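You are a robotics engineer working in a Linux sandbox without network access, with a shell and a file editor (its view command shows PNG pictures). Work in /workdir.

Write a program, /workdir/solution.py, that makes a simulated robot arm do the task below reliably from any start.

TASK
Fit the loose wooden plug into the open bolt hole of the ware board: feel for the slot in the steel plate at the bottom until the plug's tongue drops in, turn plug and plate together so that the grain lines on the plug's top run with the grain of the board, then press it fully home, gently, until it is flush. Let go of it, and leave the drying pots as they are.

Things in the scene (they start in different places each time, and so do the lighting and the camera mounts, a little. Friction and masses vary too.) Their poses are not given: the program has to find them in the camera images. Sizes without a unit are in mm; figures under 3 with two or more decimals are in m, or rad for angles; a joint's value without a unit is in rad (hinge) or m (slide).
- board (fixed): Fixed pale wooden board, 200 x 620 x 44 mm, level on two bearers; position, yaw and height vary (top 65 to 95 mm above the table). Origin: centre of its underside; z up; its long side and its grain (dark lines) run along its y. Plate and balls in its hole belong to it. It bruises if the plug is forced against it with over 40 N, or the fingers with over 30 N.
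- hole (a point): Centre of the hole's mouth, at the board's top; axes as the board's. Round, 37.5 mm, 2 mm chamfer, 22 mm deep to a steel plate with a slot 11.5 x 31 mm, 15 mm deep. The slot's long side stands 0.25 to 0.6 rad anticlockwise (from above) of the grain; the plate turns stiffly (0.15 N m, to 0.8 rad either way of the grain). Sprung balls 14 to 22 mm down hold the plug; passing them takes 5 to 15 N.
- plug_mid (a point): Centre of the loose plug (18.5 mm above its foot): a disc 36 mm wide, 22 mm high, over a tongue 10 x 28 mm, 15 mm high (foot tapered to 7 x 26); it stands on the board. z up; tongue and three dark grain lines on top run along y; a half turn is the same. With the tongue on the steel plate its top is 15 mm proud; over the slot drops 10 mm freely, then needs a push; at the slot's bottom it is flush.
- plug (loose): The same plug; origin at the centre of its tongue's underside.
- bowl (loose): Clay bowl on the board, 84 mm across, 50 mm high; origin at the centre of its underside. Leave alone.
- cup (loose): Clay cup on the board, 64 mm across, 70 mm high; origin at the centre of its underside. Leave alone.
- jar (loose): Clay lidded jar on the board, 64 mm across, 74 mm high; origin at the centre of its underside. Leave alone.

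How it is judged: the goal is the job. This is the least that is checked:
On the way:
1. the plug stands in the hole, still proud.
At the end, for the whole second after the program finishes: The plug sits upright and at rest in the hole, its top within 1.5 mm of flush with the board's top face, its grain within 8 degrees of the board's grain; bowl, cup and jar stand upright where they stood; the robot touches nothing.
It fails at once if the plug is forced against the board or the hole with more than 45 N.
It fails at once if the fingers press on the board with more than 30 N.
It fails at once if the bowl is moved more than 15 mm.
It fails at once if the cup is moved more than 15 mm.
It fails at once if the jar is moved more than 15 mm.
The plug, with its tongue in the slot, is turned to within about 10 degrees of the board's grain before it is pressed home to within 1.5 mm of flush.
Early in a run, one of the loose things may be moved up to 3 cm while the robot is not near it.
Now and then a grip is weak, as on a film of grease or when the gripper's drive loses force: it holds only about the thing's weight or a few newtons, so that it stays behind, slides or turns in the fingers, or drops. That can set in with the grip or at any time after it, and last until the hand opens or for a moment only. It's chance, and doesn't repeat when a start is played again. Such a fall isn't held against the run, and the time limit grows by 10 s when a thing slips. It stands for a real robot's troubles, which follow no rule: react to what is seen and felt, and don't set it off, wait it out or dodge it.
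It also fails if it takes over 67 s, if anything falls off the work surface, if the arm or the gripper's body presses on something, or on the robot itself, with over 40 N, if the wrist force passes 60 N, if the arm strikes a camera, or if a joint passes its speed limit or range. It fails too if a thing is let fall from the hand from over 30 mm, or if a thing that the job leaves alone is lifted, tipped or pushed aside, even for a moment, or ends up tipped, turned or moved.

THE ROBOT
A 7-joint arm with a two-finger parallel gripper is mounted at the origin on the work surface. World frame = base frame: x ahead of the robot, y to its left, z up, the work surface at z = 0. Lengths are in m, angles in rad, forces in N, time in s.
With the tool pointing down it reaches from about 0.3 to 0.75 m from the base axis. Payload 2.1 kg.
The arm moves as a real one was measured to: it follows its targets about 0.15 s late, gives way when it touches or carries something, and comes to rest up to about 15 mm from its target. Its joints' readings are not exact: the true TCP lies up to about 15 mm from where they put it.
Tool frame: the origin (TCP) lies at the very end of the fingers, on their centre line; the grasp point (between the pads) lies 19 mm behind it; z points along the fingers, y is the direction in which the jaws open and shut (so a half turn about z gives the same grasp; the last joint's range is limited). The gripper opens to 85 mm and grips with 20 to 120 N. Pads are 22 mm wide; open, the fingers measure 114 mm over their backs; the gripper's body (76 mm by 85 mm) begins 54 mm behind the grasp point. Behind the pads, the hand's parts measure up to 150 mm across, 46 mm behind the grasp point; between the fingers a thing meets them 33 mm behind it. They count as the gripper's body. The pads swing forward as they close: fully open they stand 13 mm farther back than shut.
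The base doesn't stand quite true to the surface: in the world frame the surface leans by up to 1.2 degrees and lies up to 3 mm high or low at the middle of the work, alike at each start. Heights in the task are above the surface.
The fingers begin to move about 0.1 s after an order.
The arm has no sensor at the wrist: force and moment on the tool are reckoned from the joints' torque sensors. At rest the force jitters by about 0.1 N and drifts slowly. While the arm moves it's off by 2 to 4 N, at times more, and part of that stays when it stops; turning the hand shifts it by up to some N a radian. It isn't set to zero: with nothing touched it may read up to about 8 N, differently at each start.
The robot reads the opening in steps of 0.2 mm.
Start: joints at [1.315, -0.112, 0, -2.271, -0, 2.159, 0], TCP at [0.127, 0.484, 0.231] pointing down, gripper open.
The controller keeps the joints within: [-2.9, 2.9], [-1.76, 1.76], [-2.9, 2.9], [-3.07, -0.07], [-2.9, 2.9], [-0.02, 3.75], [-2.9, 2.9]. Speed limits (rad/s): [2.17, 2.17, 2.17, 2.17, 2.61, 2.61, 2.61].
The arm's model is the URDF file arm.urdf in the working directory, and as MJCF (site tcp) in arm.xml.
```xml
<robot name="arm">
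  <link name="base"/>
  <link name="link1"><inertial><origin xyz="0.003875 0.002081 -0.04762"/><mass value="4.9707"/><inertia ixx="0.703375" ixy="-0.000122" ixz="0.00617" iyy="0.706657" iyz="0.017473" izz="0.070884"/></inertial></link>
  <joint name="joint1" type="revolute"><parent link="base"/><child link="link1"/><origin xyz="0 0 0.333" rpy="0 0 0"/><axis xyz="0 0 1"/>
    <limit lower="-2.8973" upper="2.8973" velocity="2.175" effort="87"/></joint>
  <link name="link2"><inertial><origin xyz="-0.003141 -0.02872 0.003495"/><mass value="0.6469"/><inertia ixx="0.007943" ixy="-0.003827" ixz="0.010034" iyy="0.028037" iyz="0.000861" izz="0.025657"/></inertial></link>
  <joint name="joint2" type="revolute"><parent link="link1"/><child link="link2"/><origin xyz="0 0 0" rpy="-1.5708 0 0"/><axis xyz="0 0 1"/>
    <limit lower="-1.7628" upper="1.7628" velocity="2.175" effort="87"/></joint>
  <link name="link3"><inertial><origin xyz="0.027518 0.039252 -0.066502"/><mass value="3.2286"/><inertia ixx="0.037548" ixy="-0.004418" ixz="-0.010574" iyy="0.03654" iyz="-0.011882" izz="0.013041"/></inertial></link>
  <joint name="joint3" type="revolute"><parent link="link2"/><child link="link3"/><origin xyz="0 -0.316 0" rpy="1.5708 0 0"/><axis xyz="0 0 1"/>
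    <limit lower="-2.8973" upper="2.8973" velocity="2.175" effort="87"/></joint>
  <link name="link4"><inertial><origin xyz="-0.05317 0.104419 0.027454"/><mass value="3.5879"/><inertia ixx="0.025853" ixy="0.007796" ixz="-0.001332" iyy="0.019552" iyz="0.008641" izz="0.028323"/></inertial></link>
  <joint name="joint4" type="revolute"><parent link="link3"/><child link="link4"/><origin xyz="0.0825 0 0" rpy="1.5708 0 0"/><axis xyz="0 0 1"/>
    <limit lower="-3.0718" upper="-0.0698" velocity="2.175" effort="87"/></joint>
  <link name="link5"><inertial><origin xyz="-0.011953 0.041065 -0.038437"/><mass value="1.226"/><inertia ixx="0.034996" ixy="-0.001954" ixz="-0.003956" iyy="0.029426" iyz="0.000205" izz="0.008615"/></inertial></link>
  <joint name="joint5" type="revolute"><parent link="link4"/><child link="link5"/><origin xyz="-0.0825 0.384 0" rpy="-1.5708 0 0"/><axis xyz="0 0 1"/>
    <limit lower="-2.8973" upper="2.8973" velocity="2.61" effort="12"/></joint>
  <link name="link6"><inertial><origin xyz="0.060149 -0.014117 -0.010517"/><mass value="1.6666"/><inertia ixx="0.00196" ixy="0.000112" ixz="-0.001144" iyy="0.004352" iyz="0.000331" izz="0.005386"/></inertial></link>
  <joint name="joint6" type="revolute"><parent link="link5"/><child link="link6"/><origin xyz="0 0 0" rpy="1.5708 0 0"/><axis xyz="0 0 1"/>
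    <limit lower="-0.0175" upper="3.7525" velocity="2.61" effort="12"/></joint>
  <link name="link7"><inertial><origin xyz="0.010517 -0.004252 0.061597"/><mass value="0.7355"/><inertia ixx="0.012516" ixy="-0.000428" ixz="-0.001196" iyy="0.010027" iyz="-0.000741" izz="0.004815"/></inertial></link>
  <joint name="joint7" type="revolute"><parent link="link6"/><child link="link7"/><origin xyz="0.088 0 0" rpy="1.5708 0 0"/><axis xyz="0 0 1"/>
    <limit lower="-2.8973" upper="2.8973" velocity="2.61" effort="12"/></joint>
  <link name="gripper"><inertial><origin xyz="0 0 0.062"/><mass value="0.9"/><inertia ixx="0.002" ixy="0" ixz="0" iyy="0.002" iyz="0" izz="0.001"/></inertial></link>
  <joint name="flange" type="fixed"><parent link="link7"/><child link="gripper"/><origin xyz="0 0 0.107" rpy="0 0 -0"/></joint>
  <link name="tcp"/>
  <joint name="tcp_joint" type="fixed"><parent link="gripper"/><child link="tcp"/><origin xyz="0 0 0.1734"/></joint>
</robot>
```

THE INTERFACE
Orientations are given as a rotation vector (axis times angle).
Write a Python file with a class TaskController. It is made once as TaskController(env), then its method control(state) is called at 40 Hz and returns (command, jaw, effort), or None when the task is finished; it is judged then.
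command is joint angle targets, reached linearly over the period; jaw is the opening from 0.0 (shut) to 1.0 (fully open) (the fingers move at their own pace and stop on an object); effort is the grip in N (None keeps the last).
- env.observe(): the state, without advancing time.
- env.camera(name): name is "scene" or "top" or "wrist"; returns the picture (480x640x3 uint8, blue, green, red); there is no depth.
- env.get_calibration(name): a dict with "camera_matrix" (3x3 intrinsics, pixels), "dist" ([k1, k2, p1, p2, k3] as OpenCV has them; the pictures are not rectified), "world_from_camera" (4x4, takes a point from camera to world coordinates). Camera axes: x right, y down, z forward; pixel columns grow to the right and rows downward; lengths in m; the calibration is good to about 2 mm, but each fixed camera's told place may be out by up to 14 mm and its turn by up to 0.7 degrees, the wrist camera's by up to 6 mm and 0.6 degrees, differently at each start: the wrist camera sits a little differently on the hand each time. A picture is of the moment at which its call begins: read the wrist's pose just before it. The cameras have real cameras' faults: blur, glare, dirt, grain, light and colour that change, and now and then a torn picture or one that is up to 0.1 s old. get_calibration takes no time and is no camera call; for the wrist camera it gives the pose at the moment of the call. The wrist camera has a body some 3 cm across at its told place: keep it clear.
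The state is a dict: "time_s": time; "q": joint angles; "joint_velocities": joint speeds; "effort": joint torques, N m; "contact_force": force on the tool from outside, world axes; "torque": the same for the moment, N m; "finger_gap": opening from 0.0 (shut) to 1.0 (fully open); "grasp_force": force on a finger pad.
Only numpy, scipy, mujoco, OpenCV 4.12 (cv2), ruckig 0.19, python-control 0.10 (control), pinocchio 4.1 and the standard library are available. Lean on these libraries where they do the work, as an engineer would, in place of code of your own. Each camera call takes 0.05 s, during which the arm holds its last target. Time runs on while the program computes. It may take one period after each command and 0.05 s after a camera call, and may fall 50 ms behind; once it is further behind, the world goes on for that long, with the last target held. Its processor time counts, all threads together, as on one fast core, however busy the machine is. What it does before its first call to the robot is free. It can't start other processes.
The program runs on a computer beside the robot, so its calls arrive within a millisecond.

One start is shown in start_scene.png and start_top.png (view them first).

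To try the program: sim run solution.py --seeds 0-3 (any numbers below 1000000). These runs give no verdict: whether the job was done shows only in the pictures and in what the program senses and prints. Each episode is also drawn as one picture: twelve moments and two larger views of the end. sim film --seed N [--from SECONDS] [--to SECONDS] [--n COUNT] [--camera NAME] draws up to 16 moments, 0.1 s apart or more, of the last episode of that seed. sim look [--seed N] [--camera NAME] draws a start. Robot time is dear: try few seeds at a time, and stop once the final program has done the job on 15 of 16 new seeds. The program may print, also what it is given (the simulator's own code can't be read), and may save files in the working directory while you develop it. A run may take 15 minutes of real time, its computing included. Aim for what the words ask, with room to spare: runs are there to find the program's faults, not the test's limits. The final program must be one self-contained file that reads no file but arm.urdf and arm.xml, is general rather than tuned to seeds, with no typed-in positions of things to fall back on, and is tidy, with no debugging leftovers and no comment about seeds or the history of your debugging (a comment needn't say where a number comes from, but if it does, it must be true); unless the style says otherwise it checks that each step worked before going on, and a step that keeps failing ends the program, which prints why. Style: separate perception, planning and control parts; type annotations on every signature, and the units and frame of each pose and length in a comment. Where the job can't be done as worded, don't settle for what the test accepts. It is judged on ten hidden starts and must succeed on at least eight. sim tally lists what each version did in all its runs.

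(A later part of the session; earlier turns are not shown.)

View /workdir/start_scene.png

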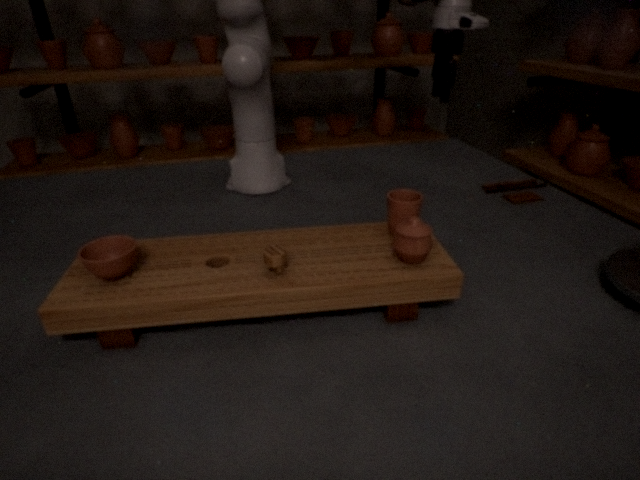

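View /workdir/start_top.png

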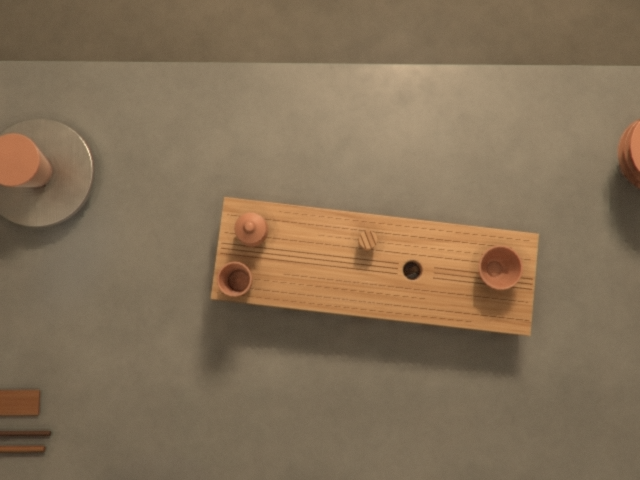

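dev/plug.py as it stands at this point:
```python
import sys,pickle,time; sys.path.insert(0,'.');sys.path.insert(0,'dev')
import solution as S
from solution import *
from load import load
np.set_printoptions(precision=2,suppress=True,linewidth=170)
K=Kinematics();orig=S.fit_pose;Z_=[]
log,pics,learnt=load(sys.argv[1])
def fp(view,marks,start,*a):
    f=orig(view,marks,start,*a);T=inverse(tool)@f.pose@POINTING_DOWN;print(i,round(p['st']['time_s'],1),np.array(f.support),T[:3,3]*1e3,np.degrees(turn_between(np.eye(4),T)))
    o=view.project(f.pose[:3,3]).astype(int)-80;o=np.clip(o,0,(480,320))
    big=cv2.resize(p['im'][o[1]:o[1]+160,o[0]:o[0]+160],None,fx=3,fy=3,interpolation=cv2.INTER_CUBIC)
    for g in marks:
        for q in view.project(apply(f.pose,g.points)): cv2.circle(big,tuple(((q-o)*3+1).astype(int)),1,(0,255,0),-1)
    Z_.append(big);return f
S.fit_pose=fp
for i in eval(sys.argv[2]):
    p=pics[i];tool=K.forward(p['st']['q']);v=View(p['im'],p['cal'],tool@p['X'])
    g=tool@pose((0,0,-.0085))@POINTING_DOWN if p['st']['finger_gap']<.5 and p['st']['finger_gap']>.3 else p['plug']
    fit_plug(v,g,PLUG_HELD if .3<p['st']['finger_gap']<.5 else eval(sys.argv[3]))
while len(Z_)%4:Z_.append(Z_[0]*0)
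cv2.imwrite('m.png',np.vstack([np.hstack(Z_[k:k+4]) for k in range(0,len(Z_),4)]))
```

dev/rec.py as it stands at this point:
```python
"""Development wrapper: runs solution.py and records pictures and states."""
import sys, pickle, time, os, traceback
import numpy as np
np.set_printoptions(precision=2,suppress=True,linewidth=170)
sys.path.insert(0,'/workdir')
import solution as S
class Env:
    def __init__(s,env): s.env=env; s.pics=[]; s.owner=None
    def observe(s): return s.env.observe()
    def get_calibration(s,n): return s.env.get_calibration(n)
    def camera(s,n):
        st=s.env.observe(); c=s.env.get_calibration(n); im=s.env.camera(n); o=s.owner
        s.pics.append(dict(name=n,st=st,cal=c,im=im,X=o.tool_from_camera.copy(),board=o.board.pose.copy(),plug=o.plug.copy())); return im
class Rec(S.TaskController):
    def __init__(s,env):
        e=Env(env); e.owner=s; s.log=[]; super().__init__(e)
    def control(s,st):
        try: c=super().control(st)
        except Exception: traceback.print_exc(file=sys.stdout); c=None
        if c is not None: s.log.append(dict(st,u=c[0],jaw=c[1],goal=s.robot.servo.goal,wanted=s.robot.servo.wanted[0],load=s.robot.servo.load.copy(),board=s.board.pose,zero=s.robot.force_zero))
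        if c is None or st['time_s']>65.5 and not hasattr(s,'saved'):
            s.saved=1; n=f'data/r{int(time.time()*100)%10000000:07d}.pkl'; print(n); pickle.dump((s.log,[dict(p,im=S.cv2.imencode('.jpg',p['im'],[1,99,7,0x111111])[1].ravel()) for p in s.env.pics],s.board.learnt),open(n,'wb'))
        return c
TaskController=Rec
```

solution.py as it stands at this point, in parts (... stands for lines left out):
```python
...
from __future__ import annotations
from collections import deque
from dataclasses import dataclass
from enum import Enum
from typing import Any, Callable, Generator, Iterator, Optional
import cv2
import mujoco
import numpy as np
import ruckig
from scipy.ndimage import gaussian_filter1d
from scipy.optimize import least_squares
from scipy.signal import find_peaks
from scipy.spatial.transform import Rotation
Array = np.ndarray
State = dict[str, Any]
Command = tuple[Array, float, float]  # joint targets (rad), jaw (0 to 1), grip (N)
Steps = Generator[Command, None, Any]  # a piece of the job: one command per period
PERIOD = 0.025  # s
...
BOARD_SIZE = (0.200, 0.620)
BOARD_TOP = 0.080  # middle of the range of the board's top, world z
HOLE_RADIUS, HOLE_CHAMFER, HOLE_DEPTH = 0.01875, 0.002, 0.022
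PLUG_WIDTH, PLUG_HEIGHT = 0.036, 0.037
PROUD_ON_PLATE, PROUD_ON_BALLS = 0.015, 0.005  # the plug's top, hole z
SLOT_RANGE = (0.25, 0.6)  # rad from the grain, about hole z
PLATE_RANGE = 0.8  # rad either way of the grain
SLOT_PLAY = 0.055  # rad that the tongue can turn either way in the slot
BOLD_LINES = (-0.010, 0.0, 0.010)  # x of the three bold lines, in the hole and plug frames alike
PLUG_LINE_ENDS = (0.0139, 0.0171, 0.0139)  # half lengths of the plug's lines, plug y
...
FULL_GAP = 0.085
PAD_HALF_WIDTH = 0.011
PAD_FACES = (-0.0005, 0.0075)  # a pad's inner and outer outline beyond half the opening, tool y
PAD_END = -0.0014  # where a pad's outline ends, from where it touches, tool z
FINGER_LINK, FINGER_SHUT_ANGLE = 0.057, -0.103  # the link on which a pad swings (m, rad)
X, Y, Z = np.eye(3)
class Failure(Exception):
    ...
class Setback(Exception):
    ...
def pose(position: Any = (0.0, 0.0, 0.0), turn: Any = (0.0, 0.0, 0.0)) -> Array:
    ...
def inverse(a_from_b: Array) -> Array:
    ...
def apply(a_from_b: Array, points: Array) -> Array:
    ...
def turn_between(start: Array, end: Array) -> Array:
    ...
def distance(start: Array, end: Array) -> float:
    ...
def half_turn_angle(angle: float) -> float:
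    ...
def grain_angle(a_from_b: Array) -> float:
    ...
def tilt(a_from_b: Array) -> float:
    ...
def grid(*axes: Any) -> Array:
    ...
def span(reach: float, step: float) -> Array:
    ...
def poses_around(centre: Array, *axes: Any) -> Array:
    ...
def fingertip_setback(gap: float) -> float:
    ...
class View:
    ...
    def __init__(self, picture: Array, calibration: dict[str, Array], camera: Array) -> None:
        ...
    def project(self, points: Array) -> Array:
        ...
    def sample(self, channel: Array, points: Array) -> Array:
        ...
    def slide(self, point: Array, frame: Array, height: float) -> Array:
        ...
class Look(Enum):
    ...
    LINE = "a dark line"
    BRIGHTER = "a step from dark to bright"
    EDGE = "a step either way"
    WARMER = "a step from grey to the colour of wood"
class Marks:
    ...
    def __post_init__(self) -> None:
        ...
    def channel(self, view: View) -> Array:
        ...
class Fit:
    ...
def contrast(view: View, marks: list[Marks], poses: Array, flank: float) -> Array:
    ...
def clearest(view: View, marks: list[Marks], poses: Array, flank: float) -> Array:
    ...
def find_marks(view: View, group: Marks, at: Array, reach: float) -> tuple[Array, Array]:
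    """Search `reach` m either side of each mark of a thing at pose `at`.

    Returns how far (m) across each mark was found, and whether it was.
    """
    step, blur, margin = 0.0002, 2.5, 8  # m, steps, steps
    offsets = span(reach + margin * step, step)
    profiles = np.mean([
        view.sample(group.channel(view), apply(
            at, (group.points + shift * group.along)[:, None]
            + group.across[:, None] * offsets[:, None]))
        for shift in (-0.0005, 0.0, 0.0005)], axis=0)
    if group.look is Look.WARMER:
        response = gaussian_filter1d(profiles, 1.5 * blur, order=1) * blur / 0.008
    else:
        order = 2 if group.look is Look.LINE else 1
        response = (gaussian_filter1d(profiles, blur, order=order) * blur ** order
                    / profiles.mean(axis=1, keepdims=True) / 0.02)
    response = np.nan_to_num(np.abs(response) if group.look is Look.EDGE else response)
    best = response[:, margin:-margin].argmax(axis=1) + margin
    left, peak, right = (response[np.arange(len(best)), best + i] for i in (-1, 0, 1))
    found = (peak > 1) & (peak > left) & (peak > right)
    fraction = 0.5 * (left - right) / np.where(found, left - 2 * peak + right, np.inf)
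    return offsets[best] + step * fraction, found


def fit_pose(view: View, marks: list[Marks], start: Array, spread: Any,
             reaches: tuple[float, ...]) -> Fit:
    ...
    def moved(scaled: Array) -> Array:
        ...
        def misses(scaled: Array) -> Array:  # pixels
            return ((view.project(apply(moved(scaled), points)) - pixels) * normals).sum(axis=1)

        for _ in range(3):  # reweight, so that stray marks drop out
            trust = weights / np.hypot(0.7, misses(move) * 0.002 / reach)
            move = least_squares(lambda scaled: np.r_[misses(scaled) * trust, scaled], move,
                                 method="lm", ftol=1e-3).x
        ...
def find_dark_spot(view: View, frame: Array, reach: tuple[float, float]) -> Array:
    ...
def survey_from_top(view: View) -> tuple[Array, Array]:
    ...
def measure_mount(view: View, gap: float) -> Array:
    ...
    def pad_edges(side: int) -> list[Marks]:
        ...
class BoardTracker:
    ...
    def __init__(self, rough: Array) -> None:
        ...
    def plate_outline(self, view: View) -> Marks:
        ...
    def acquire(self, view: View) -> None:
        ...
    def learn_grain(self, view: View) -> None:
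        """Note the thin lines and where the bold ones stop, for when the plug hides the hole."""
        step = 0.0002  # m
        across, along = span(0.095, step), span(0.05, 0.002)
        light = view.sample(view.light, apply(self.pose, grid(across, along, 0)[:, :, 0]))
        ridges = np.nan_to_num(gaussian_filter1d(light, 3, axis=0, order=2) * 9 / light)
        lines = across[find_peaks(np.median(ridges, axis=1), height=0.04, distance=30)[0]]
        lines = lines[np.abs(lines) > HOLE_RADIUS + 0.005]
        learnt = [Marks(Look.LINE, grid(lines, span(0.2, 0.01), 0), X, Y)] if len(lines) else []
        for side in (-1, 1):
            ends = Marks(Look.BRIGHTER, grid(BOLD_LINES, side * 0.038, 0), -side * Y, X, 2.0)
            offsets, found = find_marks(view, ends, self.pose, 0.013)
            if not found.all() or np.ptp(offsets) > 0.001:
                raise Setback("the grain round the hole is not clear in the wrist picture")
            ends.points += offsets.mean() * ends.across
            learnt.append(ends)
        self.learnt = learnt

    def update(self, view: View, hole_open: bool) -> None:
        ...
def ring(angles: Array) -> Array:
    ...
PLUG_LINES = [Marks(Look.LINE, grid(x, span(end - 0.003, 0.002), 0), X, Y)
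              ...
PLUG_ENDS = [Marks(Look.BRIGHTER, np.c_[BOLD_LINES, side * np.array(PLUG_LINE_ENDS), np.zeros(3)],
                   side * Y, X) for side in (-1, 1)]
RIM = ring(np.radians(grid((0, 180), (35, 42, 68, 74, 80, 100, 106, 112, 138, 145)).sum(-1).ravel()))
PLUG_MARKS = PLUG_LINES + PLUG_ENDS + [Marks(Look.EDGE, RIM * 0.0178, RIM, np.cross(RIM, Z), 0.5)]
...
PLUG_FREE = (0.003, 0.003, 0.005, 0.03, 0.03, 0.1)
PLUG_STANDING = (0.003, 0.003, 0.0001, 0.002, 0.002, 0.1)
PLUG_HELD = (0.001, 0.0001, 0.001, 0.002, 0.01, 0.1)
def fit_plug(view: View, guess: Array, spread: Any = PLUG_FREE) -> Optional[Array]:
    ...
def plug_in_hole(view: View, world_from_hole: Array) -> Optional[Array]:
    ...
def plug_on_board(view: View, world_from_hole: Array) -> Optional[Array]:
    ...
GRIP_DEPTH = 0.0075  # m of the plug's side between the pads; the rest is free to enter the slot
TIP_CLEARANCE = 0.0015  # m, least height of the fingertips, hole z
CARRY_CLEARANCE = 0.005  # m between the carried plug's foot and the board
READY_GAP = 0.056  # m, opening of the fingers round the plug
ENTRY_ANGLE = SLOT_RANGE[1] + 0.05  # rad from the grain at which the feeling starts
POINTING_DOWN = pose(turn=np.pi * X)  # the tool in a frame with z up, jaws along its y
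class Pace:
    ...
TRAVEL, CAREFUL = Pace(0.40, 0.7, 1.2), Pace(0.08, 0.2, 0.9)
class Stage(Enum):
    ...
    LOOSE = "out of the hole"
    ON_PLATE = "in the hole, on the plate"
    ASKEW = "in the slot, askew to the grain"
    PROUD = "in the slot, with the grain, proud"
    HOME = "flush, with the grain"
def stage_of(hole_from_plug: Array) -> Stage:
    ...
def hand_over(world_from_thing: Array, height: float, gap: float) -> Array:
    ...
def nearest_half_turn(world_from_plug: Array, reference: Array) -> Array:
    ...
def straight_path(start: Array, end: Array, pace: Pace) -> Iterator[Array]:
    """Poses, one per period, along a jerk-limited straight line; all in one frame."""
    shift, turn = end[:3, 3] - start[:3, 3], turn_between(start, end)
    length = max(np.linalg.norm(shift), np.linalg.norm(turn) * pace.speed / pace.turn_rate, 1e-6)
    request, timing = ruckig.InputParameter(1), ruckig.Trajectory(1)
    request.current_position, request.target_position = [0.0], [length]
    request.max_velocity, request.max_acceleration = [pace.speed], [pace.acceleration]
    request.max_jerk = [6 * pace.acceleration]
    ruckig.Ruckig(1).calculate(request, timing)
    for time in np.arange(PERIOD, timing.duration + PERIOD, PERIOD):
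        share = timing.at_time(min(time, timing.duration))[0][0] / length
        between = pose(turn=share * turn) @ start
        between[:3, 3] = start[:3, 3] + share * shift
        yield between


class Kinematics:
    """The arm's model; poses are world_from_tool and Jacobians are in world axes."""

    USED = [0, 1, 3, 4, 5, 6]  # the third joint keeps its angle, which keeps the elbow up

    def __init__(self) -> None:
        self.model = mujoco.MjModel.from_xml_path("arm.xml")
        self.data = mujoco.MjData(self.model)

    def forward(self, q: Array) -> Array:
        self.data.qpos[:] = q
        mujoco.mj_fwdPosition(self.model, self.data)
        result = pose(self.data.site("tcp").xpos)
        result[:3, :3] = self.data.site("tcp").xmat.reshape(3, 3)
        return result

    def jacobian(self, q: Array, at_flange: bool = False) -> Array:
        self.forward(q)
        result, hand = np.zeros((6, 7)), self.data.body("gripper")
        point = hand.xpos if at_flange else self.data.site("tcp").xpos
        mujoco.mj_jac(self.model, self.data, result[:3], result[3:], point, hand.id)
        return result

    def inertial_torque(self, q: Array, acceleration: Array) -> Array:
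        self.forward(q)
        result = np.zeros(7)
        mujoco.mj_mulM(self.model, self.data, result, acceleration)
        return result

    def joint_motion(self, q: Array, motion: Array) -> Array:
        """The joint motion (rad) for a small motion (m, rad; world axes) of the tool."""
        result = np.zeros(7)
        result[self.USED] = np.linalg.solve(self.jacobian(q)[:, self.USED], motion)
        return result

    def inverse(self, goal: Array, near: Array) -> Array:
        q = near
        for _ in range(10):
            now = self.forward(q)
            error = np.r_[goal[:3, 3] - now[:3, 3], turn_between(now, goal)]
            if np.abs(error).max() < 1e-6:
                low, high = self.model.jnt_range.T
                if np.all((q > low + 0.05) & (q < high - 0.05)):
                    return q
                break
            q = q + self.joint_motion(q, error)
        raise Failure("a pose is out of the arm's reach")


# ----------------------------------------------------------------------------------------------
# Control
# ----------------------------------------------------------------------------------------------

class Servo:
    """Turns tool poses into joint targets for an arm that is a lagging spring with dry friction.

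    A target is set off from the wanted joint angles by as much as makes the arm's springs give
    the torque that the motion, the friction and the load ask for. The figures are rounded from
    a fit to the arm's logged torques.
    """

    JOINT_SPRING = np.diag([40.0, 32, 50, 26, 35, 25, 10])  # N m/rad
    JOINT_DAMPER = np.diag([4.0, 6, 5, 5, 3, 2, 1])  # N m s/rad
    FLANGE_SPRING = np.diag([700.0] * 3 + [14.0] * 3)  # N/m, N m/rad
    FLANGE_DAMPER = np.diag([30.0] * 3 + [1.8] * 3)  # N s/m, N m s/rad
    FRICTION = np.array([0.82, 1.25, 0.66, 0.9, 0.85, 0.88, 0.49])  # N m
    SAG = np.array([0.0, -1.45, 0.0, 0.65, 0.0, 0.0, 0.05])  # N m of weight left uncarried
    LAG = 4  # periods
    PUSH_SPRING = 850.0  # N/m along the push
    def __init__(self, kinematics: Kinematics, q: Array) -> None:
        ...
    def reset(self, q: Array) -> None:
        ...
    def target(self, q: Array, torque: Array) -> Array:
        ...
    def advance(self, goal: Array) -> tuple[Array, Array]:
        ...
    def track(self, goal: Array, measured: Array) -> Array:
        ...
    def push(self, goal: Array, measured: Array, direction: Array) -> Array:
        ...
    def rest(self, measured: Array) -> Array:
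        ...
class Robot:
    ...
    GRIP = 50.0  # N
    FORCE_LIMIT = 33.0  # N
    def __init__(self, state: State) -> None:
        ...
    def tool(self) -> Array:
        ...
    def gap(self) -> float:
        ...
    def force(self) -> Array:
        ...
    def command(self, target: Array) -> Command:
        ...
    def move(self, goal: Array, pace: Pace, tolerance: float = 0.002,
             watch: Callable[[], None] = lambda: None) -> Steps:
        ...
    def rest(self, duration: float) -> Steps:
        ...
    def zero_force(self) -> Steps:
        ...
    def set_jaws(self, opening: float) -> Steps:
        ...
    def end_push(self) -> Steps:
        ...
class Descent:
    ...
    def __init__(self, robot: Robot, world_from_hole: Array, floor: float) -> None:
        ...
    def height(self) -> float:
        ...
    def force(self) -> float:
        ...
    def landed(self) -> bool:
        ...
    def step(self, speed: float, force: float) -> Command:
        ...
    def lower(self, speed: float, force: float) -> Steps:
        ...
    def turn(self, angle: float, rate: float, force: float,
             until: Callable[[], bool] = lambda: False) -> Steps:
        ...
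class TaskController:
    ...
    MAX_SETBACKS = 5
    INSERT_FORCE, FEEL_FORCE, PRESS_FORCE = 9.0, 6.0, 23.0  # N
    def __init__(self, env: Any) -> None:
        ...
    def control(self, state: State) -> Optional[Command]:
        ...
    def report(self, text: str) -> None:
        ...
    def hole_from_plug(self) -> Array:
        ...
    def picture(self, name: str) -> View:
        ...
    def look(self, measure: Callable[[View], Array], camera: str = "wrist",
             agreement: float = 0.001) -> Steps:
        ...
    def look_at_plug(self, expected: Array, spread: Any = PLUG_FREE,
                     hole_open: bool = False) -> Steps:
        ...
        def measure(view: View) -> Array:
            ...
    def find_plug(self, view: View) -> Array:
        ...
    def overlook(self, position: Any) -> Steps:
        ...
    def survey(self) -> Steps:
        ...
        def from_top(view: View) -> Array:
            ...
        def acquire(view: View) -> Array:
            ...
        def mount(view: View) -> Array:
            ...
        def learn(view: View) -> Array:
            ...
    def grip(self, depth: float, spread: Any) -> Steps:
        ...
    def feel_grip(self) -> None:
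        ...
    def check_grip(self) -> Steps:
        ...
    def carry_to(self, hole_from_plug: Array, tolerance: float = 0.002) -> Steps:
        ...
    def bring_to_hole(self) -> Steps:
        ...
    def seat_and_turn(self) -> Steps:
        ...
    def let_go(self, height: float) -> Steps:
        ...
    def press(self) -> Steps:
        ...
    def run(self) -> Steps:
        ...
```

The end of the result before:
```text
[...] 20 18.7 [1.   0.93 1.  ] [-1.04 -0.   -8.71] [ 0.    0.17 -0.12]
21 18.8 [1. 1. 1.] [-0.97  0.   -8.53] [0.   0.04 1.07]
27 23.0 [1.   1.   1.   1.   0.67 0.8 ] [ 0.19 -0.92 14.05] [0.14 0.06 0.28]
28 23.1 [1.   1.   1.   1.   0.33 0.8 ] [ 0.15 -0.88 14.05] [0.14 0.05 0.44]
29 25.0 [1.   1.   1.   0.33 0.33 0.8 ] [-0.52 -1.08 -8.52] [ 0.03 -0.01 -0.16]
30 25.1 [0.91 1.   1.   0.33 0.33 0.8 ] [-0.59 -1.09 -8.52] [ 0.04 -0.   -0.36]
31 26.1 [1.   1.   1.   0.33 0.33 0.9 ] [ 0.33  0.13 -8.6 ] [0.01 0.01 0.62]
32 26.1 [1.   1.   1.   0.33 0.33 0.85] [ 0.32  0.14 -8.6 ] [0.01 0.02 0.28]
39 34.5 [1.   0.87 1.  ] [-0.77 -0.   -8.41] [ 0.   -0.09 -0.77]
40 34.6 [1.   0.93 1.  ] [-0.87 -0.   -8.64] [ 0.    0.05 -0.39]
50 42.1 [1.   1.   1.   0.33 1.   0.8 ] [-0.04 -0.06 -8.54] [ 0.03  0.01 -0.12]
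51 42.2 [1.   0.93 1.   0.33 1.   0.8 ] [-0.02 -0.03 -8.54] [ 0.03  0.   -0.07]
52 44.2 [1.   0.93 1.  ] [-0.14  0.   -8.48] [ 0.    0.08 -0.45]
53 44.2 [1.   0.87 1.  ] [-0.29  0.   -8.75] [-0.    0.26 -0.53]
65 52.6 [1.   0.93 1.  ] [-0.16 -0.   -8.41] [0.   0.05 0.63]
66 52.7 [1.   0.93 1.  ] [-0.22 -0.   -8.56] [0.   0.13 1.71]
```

```bash
cd /workdir; python - <<'E'
s=open('solution.py').read()
def rep(a,b):
    global s
    assert s.count(a)==1,a
    s=s.replace(a,b)
rep('''            move = least_squares(lambda scaled: np.r_[misses(scaled) * trust, scaled], move,
                                 method="lm", ftol=1e-3).x''','''            move = move + least_squares(
                lambda more: np.r_[misses(move + more) * trust, move + more], np.zeros(6),
                method="lm", ftol=1e-4).x''')
rep("[0.82, 1.25, 0.66, 0.9, 0.85, 0.88, 0.49]","[0.75, 1.27, 0.66, 0.87, 0.78, 0.87, 0.47]")
rep("[0.0, -1.45, 0.0, 0.65, 0.0, 0.0, 0.05]","[0.05, -1.55, 0.0, 0.7, 0.05, 0.05, 0.05]")
open('solution.py','w').write(s)
E
python dev/plug.py data/a.pkl 16,17,18,19,20,21,27,28,29,30,31,32,39,40,50,51,52,53,65,66 PLUG_STANDING;python dev/plug.py data/a.pkl 16,17,18,19,27,28,29,30,31,32,50,51 PLUG_FREE
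```

```text
16 15.3 [1.   1.   1.   0.67 0.67 0.8 ] [ 2.03  0.07 13.76] [-0.02  0.02  0.19]
17 15.3 [1.   1.   1.   0.33 1.   0.8 ] [ 1.89 -0.05 13.76] [-0.03  0.02 -0.66]
18 17.3 [1.   1.   1.   0.33 1.   0.6 ] [-0.54 -0.21 -8.44] [-0.11 -0.03  0.29]
19 17.3 [1.   0.93 1.   0.33 1.   0.6 ] [-0.45 -0.17 -8.44] [-0.11 -0.02  0.69]
20 18.7 [1.   0.93 1.  ] [-1.04 -0.   -8.71] [ 0.    0.17 -0.12]
21 18.8 [1. 1. 1.] [-0.97  0.   -8.53] [0.   0.04 1.07]
27 23.0 [1.   1.   1.   1.   0.67 0.8 ] [ 0.19 -0.92 14.05] [0.14 0.06 0.28]
28 23.1 [1.   1.   1.   1.   0.33 0.8 ] [ 0.15 -0.88 14.05] [0.14 0.05 0.44]
29 25.0 [1.   1.   1.   0.33 0.33 0.8 ] [-0.52 -1.08 -8.52] [ 0.03 -0.01 -0.16]
30 25.1 [0.91 1.   1.   0.33 0.33 0.8 ] [-0.59 -1.09 -8.52] [ 0.04 -0.   -0.36]
31 26.1 [1.   1.   1.   0.33 0.33 0.9 ] [ 0.33  0.13 -8.6 ] [0.01 0.01 0.62]
32 26.1 [1.   1.   1.   0.33 0.33 0.85] [ 0.32  0.14 -8.6 ] [0.01 0.02 0.28]
39 34.5 [1.   0.87 1.  ] [-0.77 -0.   -8.41] [ 0.   -0.09 -0.77]
40 34.6 [1.   0.93 1.  ] [-0.87 -0.   -8.64] [ 0.    0.05 -0.39]
50 42.1 [1.   1.   1.   0.33 1.   0.8 ] [-0.04 -0.06 -8.54] [ 0.03  0.01 -0.12]
51 42.2 [1.   0.93 1.   0.33 1.   0.8 ] [-0.02 -0.03 -8.54] [ 0.03  0.   -0.07]
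52 44.2 [1.   0.93 1.  ] [-0.14  0.   -8.48] [ 0.    0.08 -0.45]
53 44.2 [1.   0.87 1.  ] [-0.29  0.   -8.75] [-0.    0.26 -0.53]
65 52.6 [1.   0.93 1.  ] [-0.16 -0.   -8.41] [0.   0.05 0.63]
66 52.7 [1.   0.93 1.  ] [-0.22 -0.   -8.56] [0.   0.13 1.72]
16 15.3 [1.   1.   1.   0.67 1.   0.8 ] [ 1.34  0.07 12.63] [0.34 0.03 0.13]
17 15.3 [1.   1.   1.   0.67 1.   0.8 ] [ 1.5   0.03 13.11] [ 0.07  0.35 -0.45]
18 17.3 [1.   1.   1.   0.33 1.   0.6 ] [-0.52 -0.21 -8.47] [-0.25  0.25  0.36]
19 17.3 [1.   1.   1.   0.33 1.   0.7 ] [-0.83 -0.19 -9.05] [-0.42  0.38  0.58]
27 23.0 [1.   1.   1.   1.   0.67 0.8 ] [-0.06 -0.86 13.62] [ 0.24 -0.03  0.1 ]
28 23.1 [1.   1.   1.   0.67 0.67 0.7 ] [ 0.22 -0.92 14.17] [ 0.57 -0.65  0.11]
29 25.0 [1.   0.93 1.   0.33 0.33 0.65] [ 0.18 -1.19 -7.63] [ 0.5  -0.4  -0.55]
30 25.1 [1.   1.   1.   0.33 0.33 0.8 ] [ 0.22 -1.26 -7.5 ] [ 0.58 -0.41 -0.94]
31 26.1 [1.   1.   1.   0.33 0.33 0.8 ] [ 0.45  0.15 -8.48] [ 0.5  -0.47  0.23]
32 26.1 [1.   1.   1.   0.33 0.67 0.85] [ 0.53  0.12 -8.33] [ 0.47 -0.   -0.08]
50 42.1 [1.   1.   1.   0.33 1.   0.8 ] [-0.05 -0.1  -8.55] [ 0.46  0.04 -0.39]
51 42.2 [1.   0.93 1.   0.33 1.   0.8 ] [-0.2  -0.08 -8.78] [ 0.51 -0.22 -0.39]
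```

```bash
cd /workdir; python - <<'E'
s=open('solution.py').read()
def rep(a,b):
    global s
    assert s.count(a)==1,a
    s=s.replace(a,b)
rep('''            move = move + least_squares(
                lambda more: np.r_[misses(move + more) * trust, move + more], np.zeros(6),
                method="lm", ftol=1e-4).x''','''            move = least_squares(lambda scaled: np.r_[misses(scaled) * trust, scaled], move,
                                 method="lm", ftol=1e-3).x''')
rep('''    step, blur, margin = 0.0002, 2.5, 8  # m, steps, steps
''','''    step = 0.0002  # m
    blur = 4.5 if group.look in (Look.LINE, Look.WARMER) else 2.5  # steps
    margin = round(3 * blur)
''')
rep("gaussian_filter1d(profiles, 1.5 * blur, order=1) * blur / 0.008","gaussian_filter1d(profiles, blur, order=1) * blur / 0.014")
rep("/ profiles.mean(axis=1, keepdims=True) / 0.02)","/ profiles.mean(axis=1, keepdims=True) / 0.025)")
open('solution.py','w').write(s)
E
python dev/plug.py data/a.pkl 16,17,18,19,20,21,27,28,29,30,31,32,39,40,50,51,52,53,65,66 PLUG_STANDING;python dev/plug.py data/a.pkl 16,17,18,19,27,28,29,30,31,32,50,51 PLUG_FREE; sim run dev/rec.py --seeds 0-1
```

```text
16 15.3 [1.   1.   1.   0.67 1.   0.75] [ 2.06  0.03 13.76] [-0.03  0.04 -0.17]
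17 15.3 [1.   1.   1.   0.67 1.   0.7 ] [ 2.07  0.02 13.76] [-0.03  0.04 -0.2 ]
18 17.3 [1.   1.   1.   0.67 1.   0.6 ] [-0.5  -0.18 -8.45] [-0.11 -0.01  0.46]
19 17.3 [1.   1.   1.   0.33 1.   0.6 ] [-0.5  -0.2  -8.45] [-0.11 -0.01  0.39]
20 18.7 [1. 1. 1.] [-1.01 -0.   -8.8 ] [0.   0.19 0.51]
21 18.8 [1. 1. 1.] [-0.98  0.   -8.74] [0.   0.14 0.63]
27 23.0 [1.   1.   1.   0.67 0.67 0.8 ] [ 0.19 -0.96 14.04] [ 0.14  0.06 -0.03]
28 23.1 [1.   1.   1.   0.67 0.67 0.75] [ 0.19 -0.94 14.04] [ 0.14  0.06 -0.01]
29 25.0 [1.   1.   1.   0.33 0.67 0.75] [-0.39 -1.11 -8.52] [ 0.03 -0.01 -0.55]
30 25.1 [1.   1.   1.   0.33 0.67 0.75] [-0.39 -1.11 -8.52] [ 0.03 -0.   -0.52]
31 26.1 [1.   1.   1.   0.33 0.67 0.75] [ 0.41  0.11 -8.61] [0.01 0.02 0.04]
32 26.1 [1.   1.   1.   0.33 0.67 0.75] [ 0.4   0.13 -8.61] [ 0.01  0.03 -0.  ]
39 34.5 [1. 1. 1.] [-0.7   0.   -8.34] [-0.   -0.14  0.08]
40 34.6 [1. 1. 1.] [-0.72  0.   -8.39] [-0.   -0.12 -0.04]
50 42.1 [1.   1.   1.   0.33 1.   0.75] [ 0.18 -0.04 -8.53] [ 0.03  0.   -0.11]
51 42.2 [1.   1.   1.   0.33 1.   0.75] [ 0.19 -0.02 -8.53] [ 0.03 -0.   -0.07]
52 44.2 [1. 1. 1.] [ 0.03  0.   -8.39] [-0.   -0.04 -0.06]
53 44.2 [1. 1. 1.] [-0.   -0.   -8.43] [-0.   -0.01 -0.05]
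65 52.6 [1. 1. 1.] [ 0.06  0.   -8.29] [ 0.   -0.1   1.02]
66 52.7 [1. 1. 1.] [ 0.04  0.   -8.33] [ 0.   -0.08  1.14]
16 15.3 [1.   1.   1.   0.67 1.   0.8 ] [ 1.45  0.01 12.7 ] [ 0.25  0.2  -0.26]
17 15.3 [1.   1.   1.   0.67 1.   0.75] [ 1.43  0.02 12.67] [ 0.22  0.24 -0.27]
18 17.3 [1.   1.   1.   0.67 1.   0.65] [-1.   -0.17 -9.23] [-0.23  0.38  0.54]
19 17.3 [1.   1.   1.   0.33 1.   0.65] [-1.02 -0.18 -9.26] [-0.28  0.46  0.53]
27 23.0 [1.   1.   1.   1.   0.67 0.75] [-0.24 -0.82 13.31] [ 0.28 -0.27 -0.11]
28 23.1 [1.   1.   1.   1.   0.67 0.75] [-0.22 -0.81 13.35] [ 0.33 -0.35 -0.12]
29 25.0 [1.   1.   1.   0.33 0.67 0.7 ] [-0.04 -1.17 -8.  ] [ 0.14  0.15 -0.62]
30 25.1 [1.   1.   1.   0.33 0.67 0.7 ] [-0.05 -1.16 -8.03] [ 0.21  0.24 -0.64]
31 26.1 [1.   1.   1.   0.33 1.   0.8 ] [ 0.1   0.08 -9.05] [ 0.49 -0.27 -0.28]
32 26.1 [1.   1.   1.   0.33 1.   0.8 ] [ 0.23  0.08 -8.86] [ 0.54 -0.05 -0.37]
50 42.1 [1.   1.   1.   0.33 1.   0.75] [-0.15 -0.08 -9.01] [ 0.47 -0.34 -0.4 ]
51 42.2 [1.   1.   1.   0.33 1.   0.75] [-0.15 -0.07 -9.02] [ 0.54 -0.43 -0.41]
seed 0: ran (38.78 s, 9.23 s of it while the program computed)
  peaks (forces smoothed over 0.04 s; joint_speed as a share of its limit): {'wrist_N': 3.6, 'joint_speed': 0.46}
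  printed:
      6.9 s  the plug is out of the hole [ 20.26 161.68  37.  ] 39.6
     12.5 s  slip [0.5  0.   0.24] [ 0.   -0.31 -0.27]
     15.4 s  slip [-1.33 -0.   -0.85] [ 0.    0.63 -1.07]
     15.4 s  setback: the plug has slipped in the fingers
     19.0 s  setback: the plug is not to be seen
     21.7 s  setback: the plug is not to be seen
     24.3 s  setback: the plug is not to be seen
     27.0 s  setback: the plug is not to be seen
     29.0 s  the plug is out of the hole [-8.41 -9.23 30.53] 41.5
     30.6 s  setback: the plug is not where it should be
     33.6 s  setback: the plug is not to be seen
     36.5 s  setback: the plug is not to be seen
     37.3 s  giving up: too many tries
    data/r2471390.pkl
seed 1: ran (42.43 s, 8.61 s of it while the program computed)
  peaks (forces smoothed over 0.04 s; joint_speed as a share of its limit): {'wrist_N': 10.26, 'joint_speed': 0.42}
  printed:
      6.6 s  the plug is out of the hole [-17.   118.99  36.44] -15.6
     10.9 s  slip [-1.55  0.07 -1.1 ] [-0.05  0.69  9.96]
     10.9 s  setback: the plug has slipped in the fingers
     13.3 s  the plug is out of the hole [-16.36 118.99  36.16] -5.6
     17.3 s  slip [ 0.85 -0.   -0.17] [0.   0.03 0.08]
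     19.8 s  slip [ 0.17 -0.    0.16] [ 0.   -0.08 -0.27]
     19.8 s  over hole [ 2.02 -1.29 44.98]
     20.8 s  slip [ 0.15 -0.    0.13] [-0.   -0.06  0.03]
     20.8 s  over hole [-0.07 -0.99 41.9 ]
     21.5 s  slip [ 0.01 -0.   -0.03] [ 0.   -0.03 -0.01]
     21.5 s  over hole [-0.36 -0.12 41.76]
     23.3 s  lowered: the plug's top is 20.9 mm proud at 11 N
     23.3 s  setback: the plug did not go down to the plate
     26.8 s  setback: the plug is not to be seen
     29.7 s  setback: the plug is not to be seen
     32.3 s  setback: the plug is not to be seen
     34.9 s  setback: the plug is not to be seen
     37.6 s  setback: the plug is not to be seen
     40.1 s  setback: the plug is not to be seen
     41.0 s  giving up: too many tries
    data/r2472150.pkl
seed 0 drawn, picture: /workdir/pics/film_8_0.png
seed 1 drawn, picture: /workdir/pics/film_8_1.png
2 run
```

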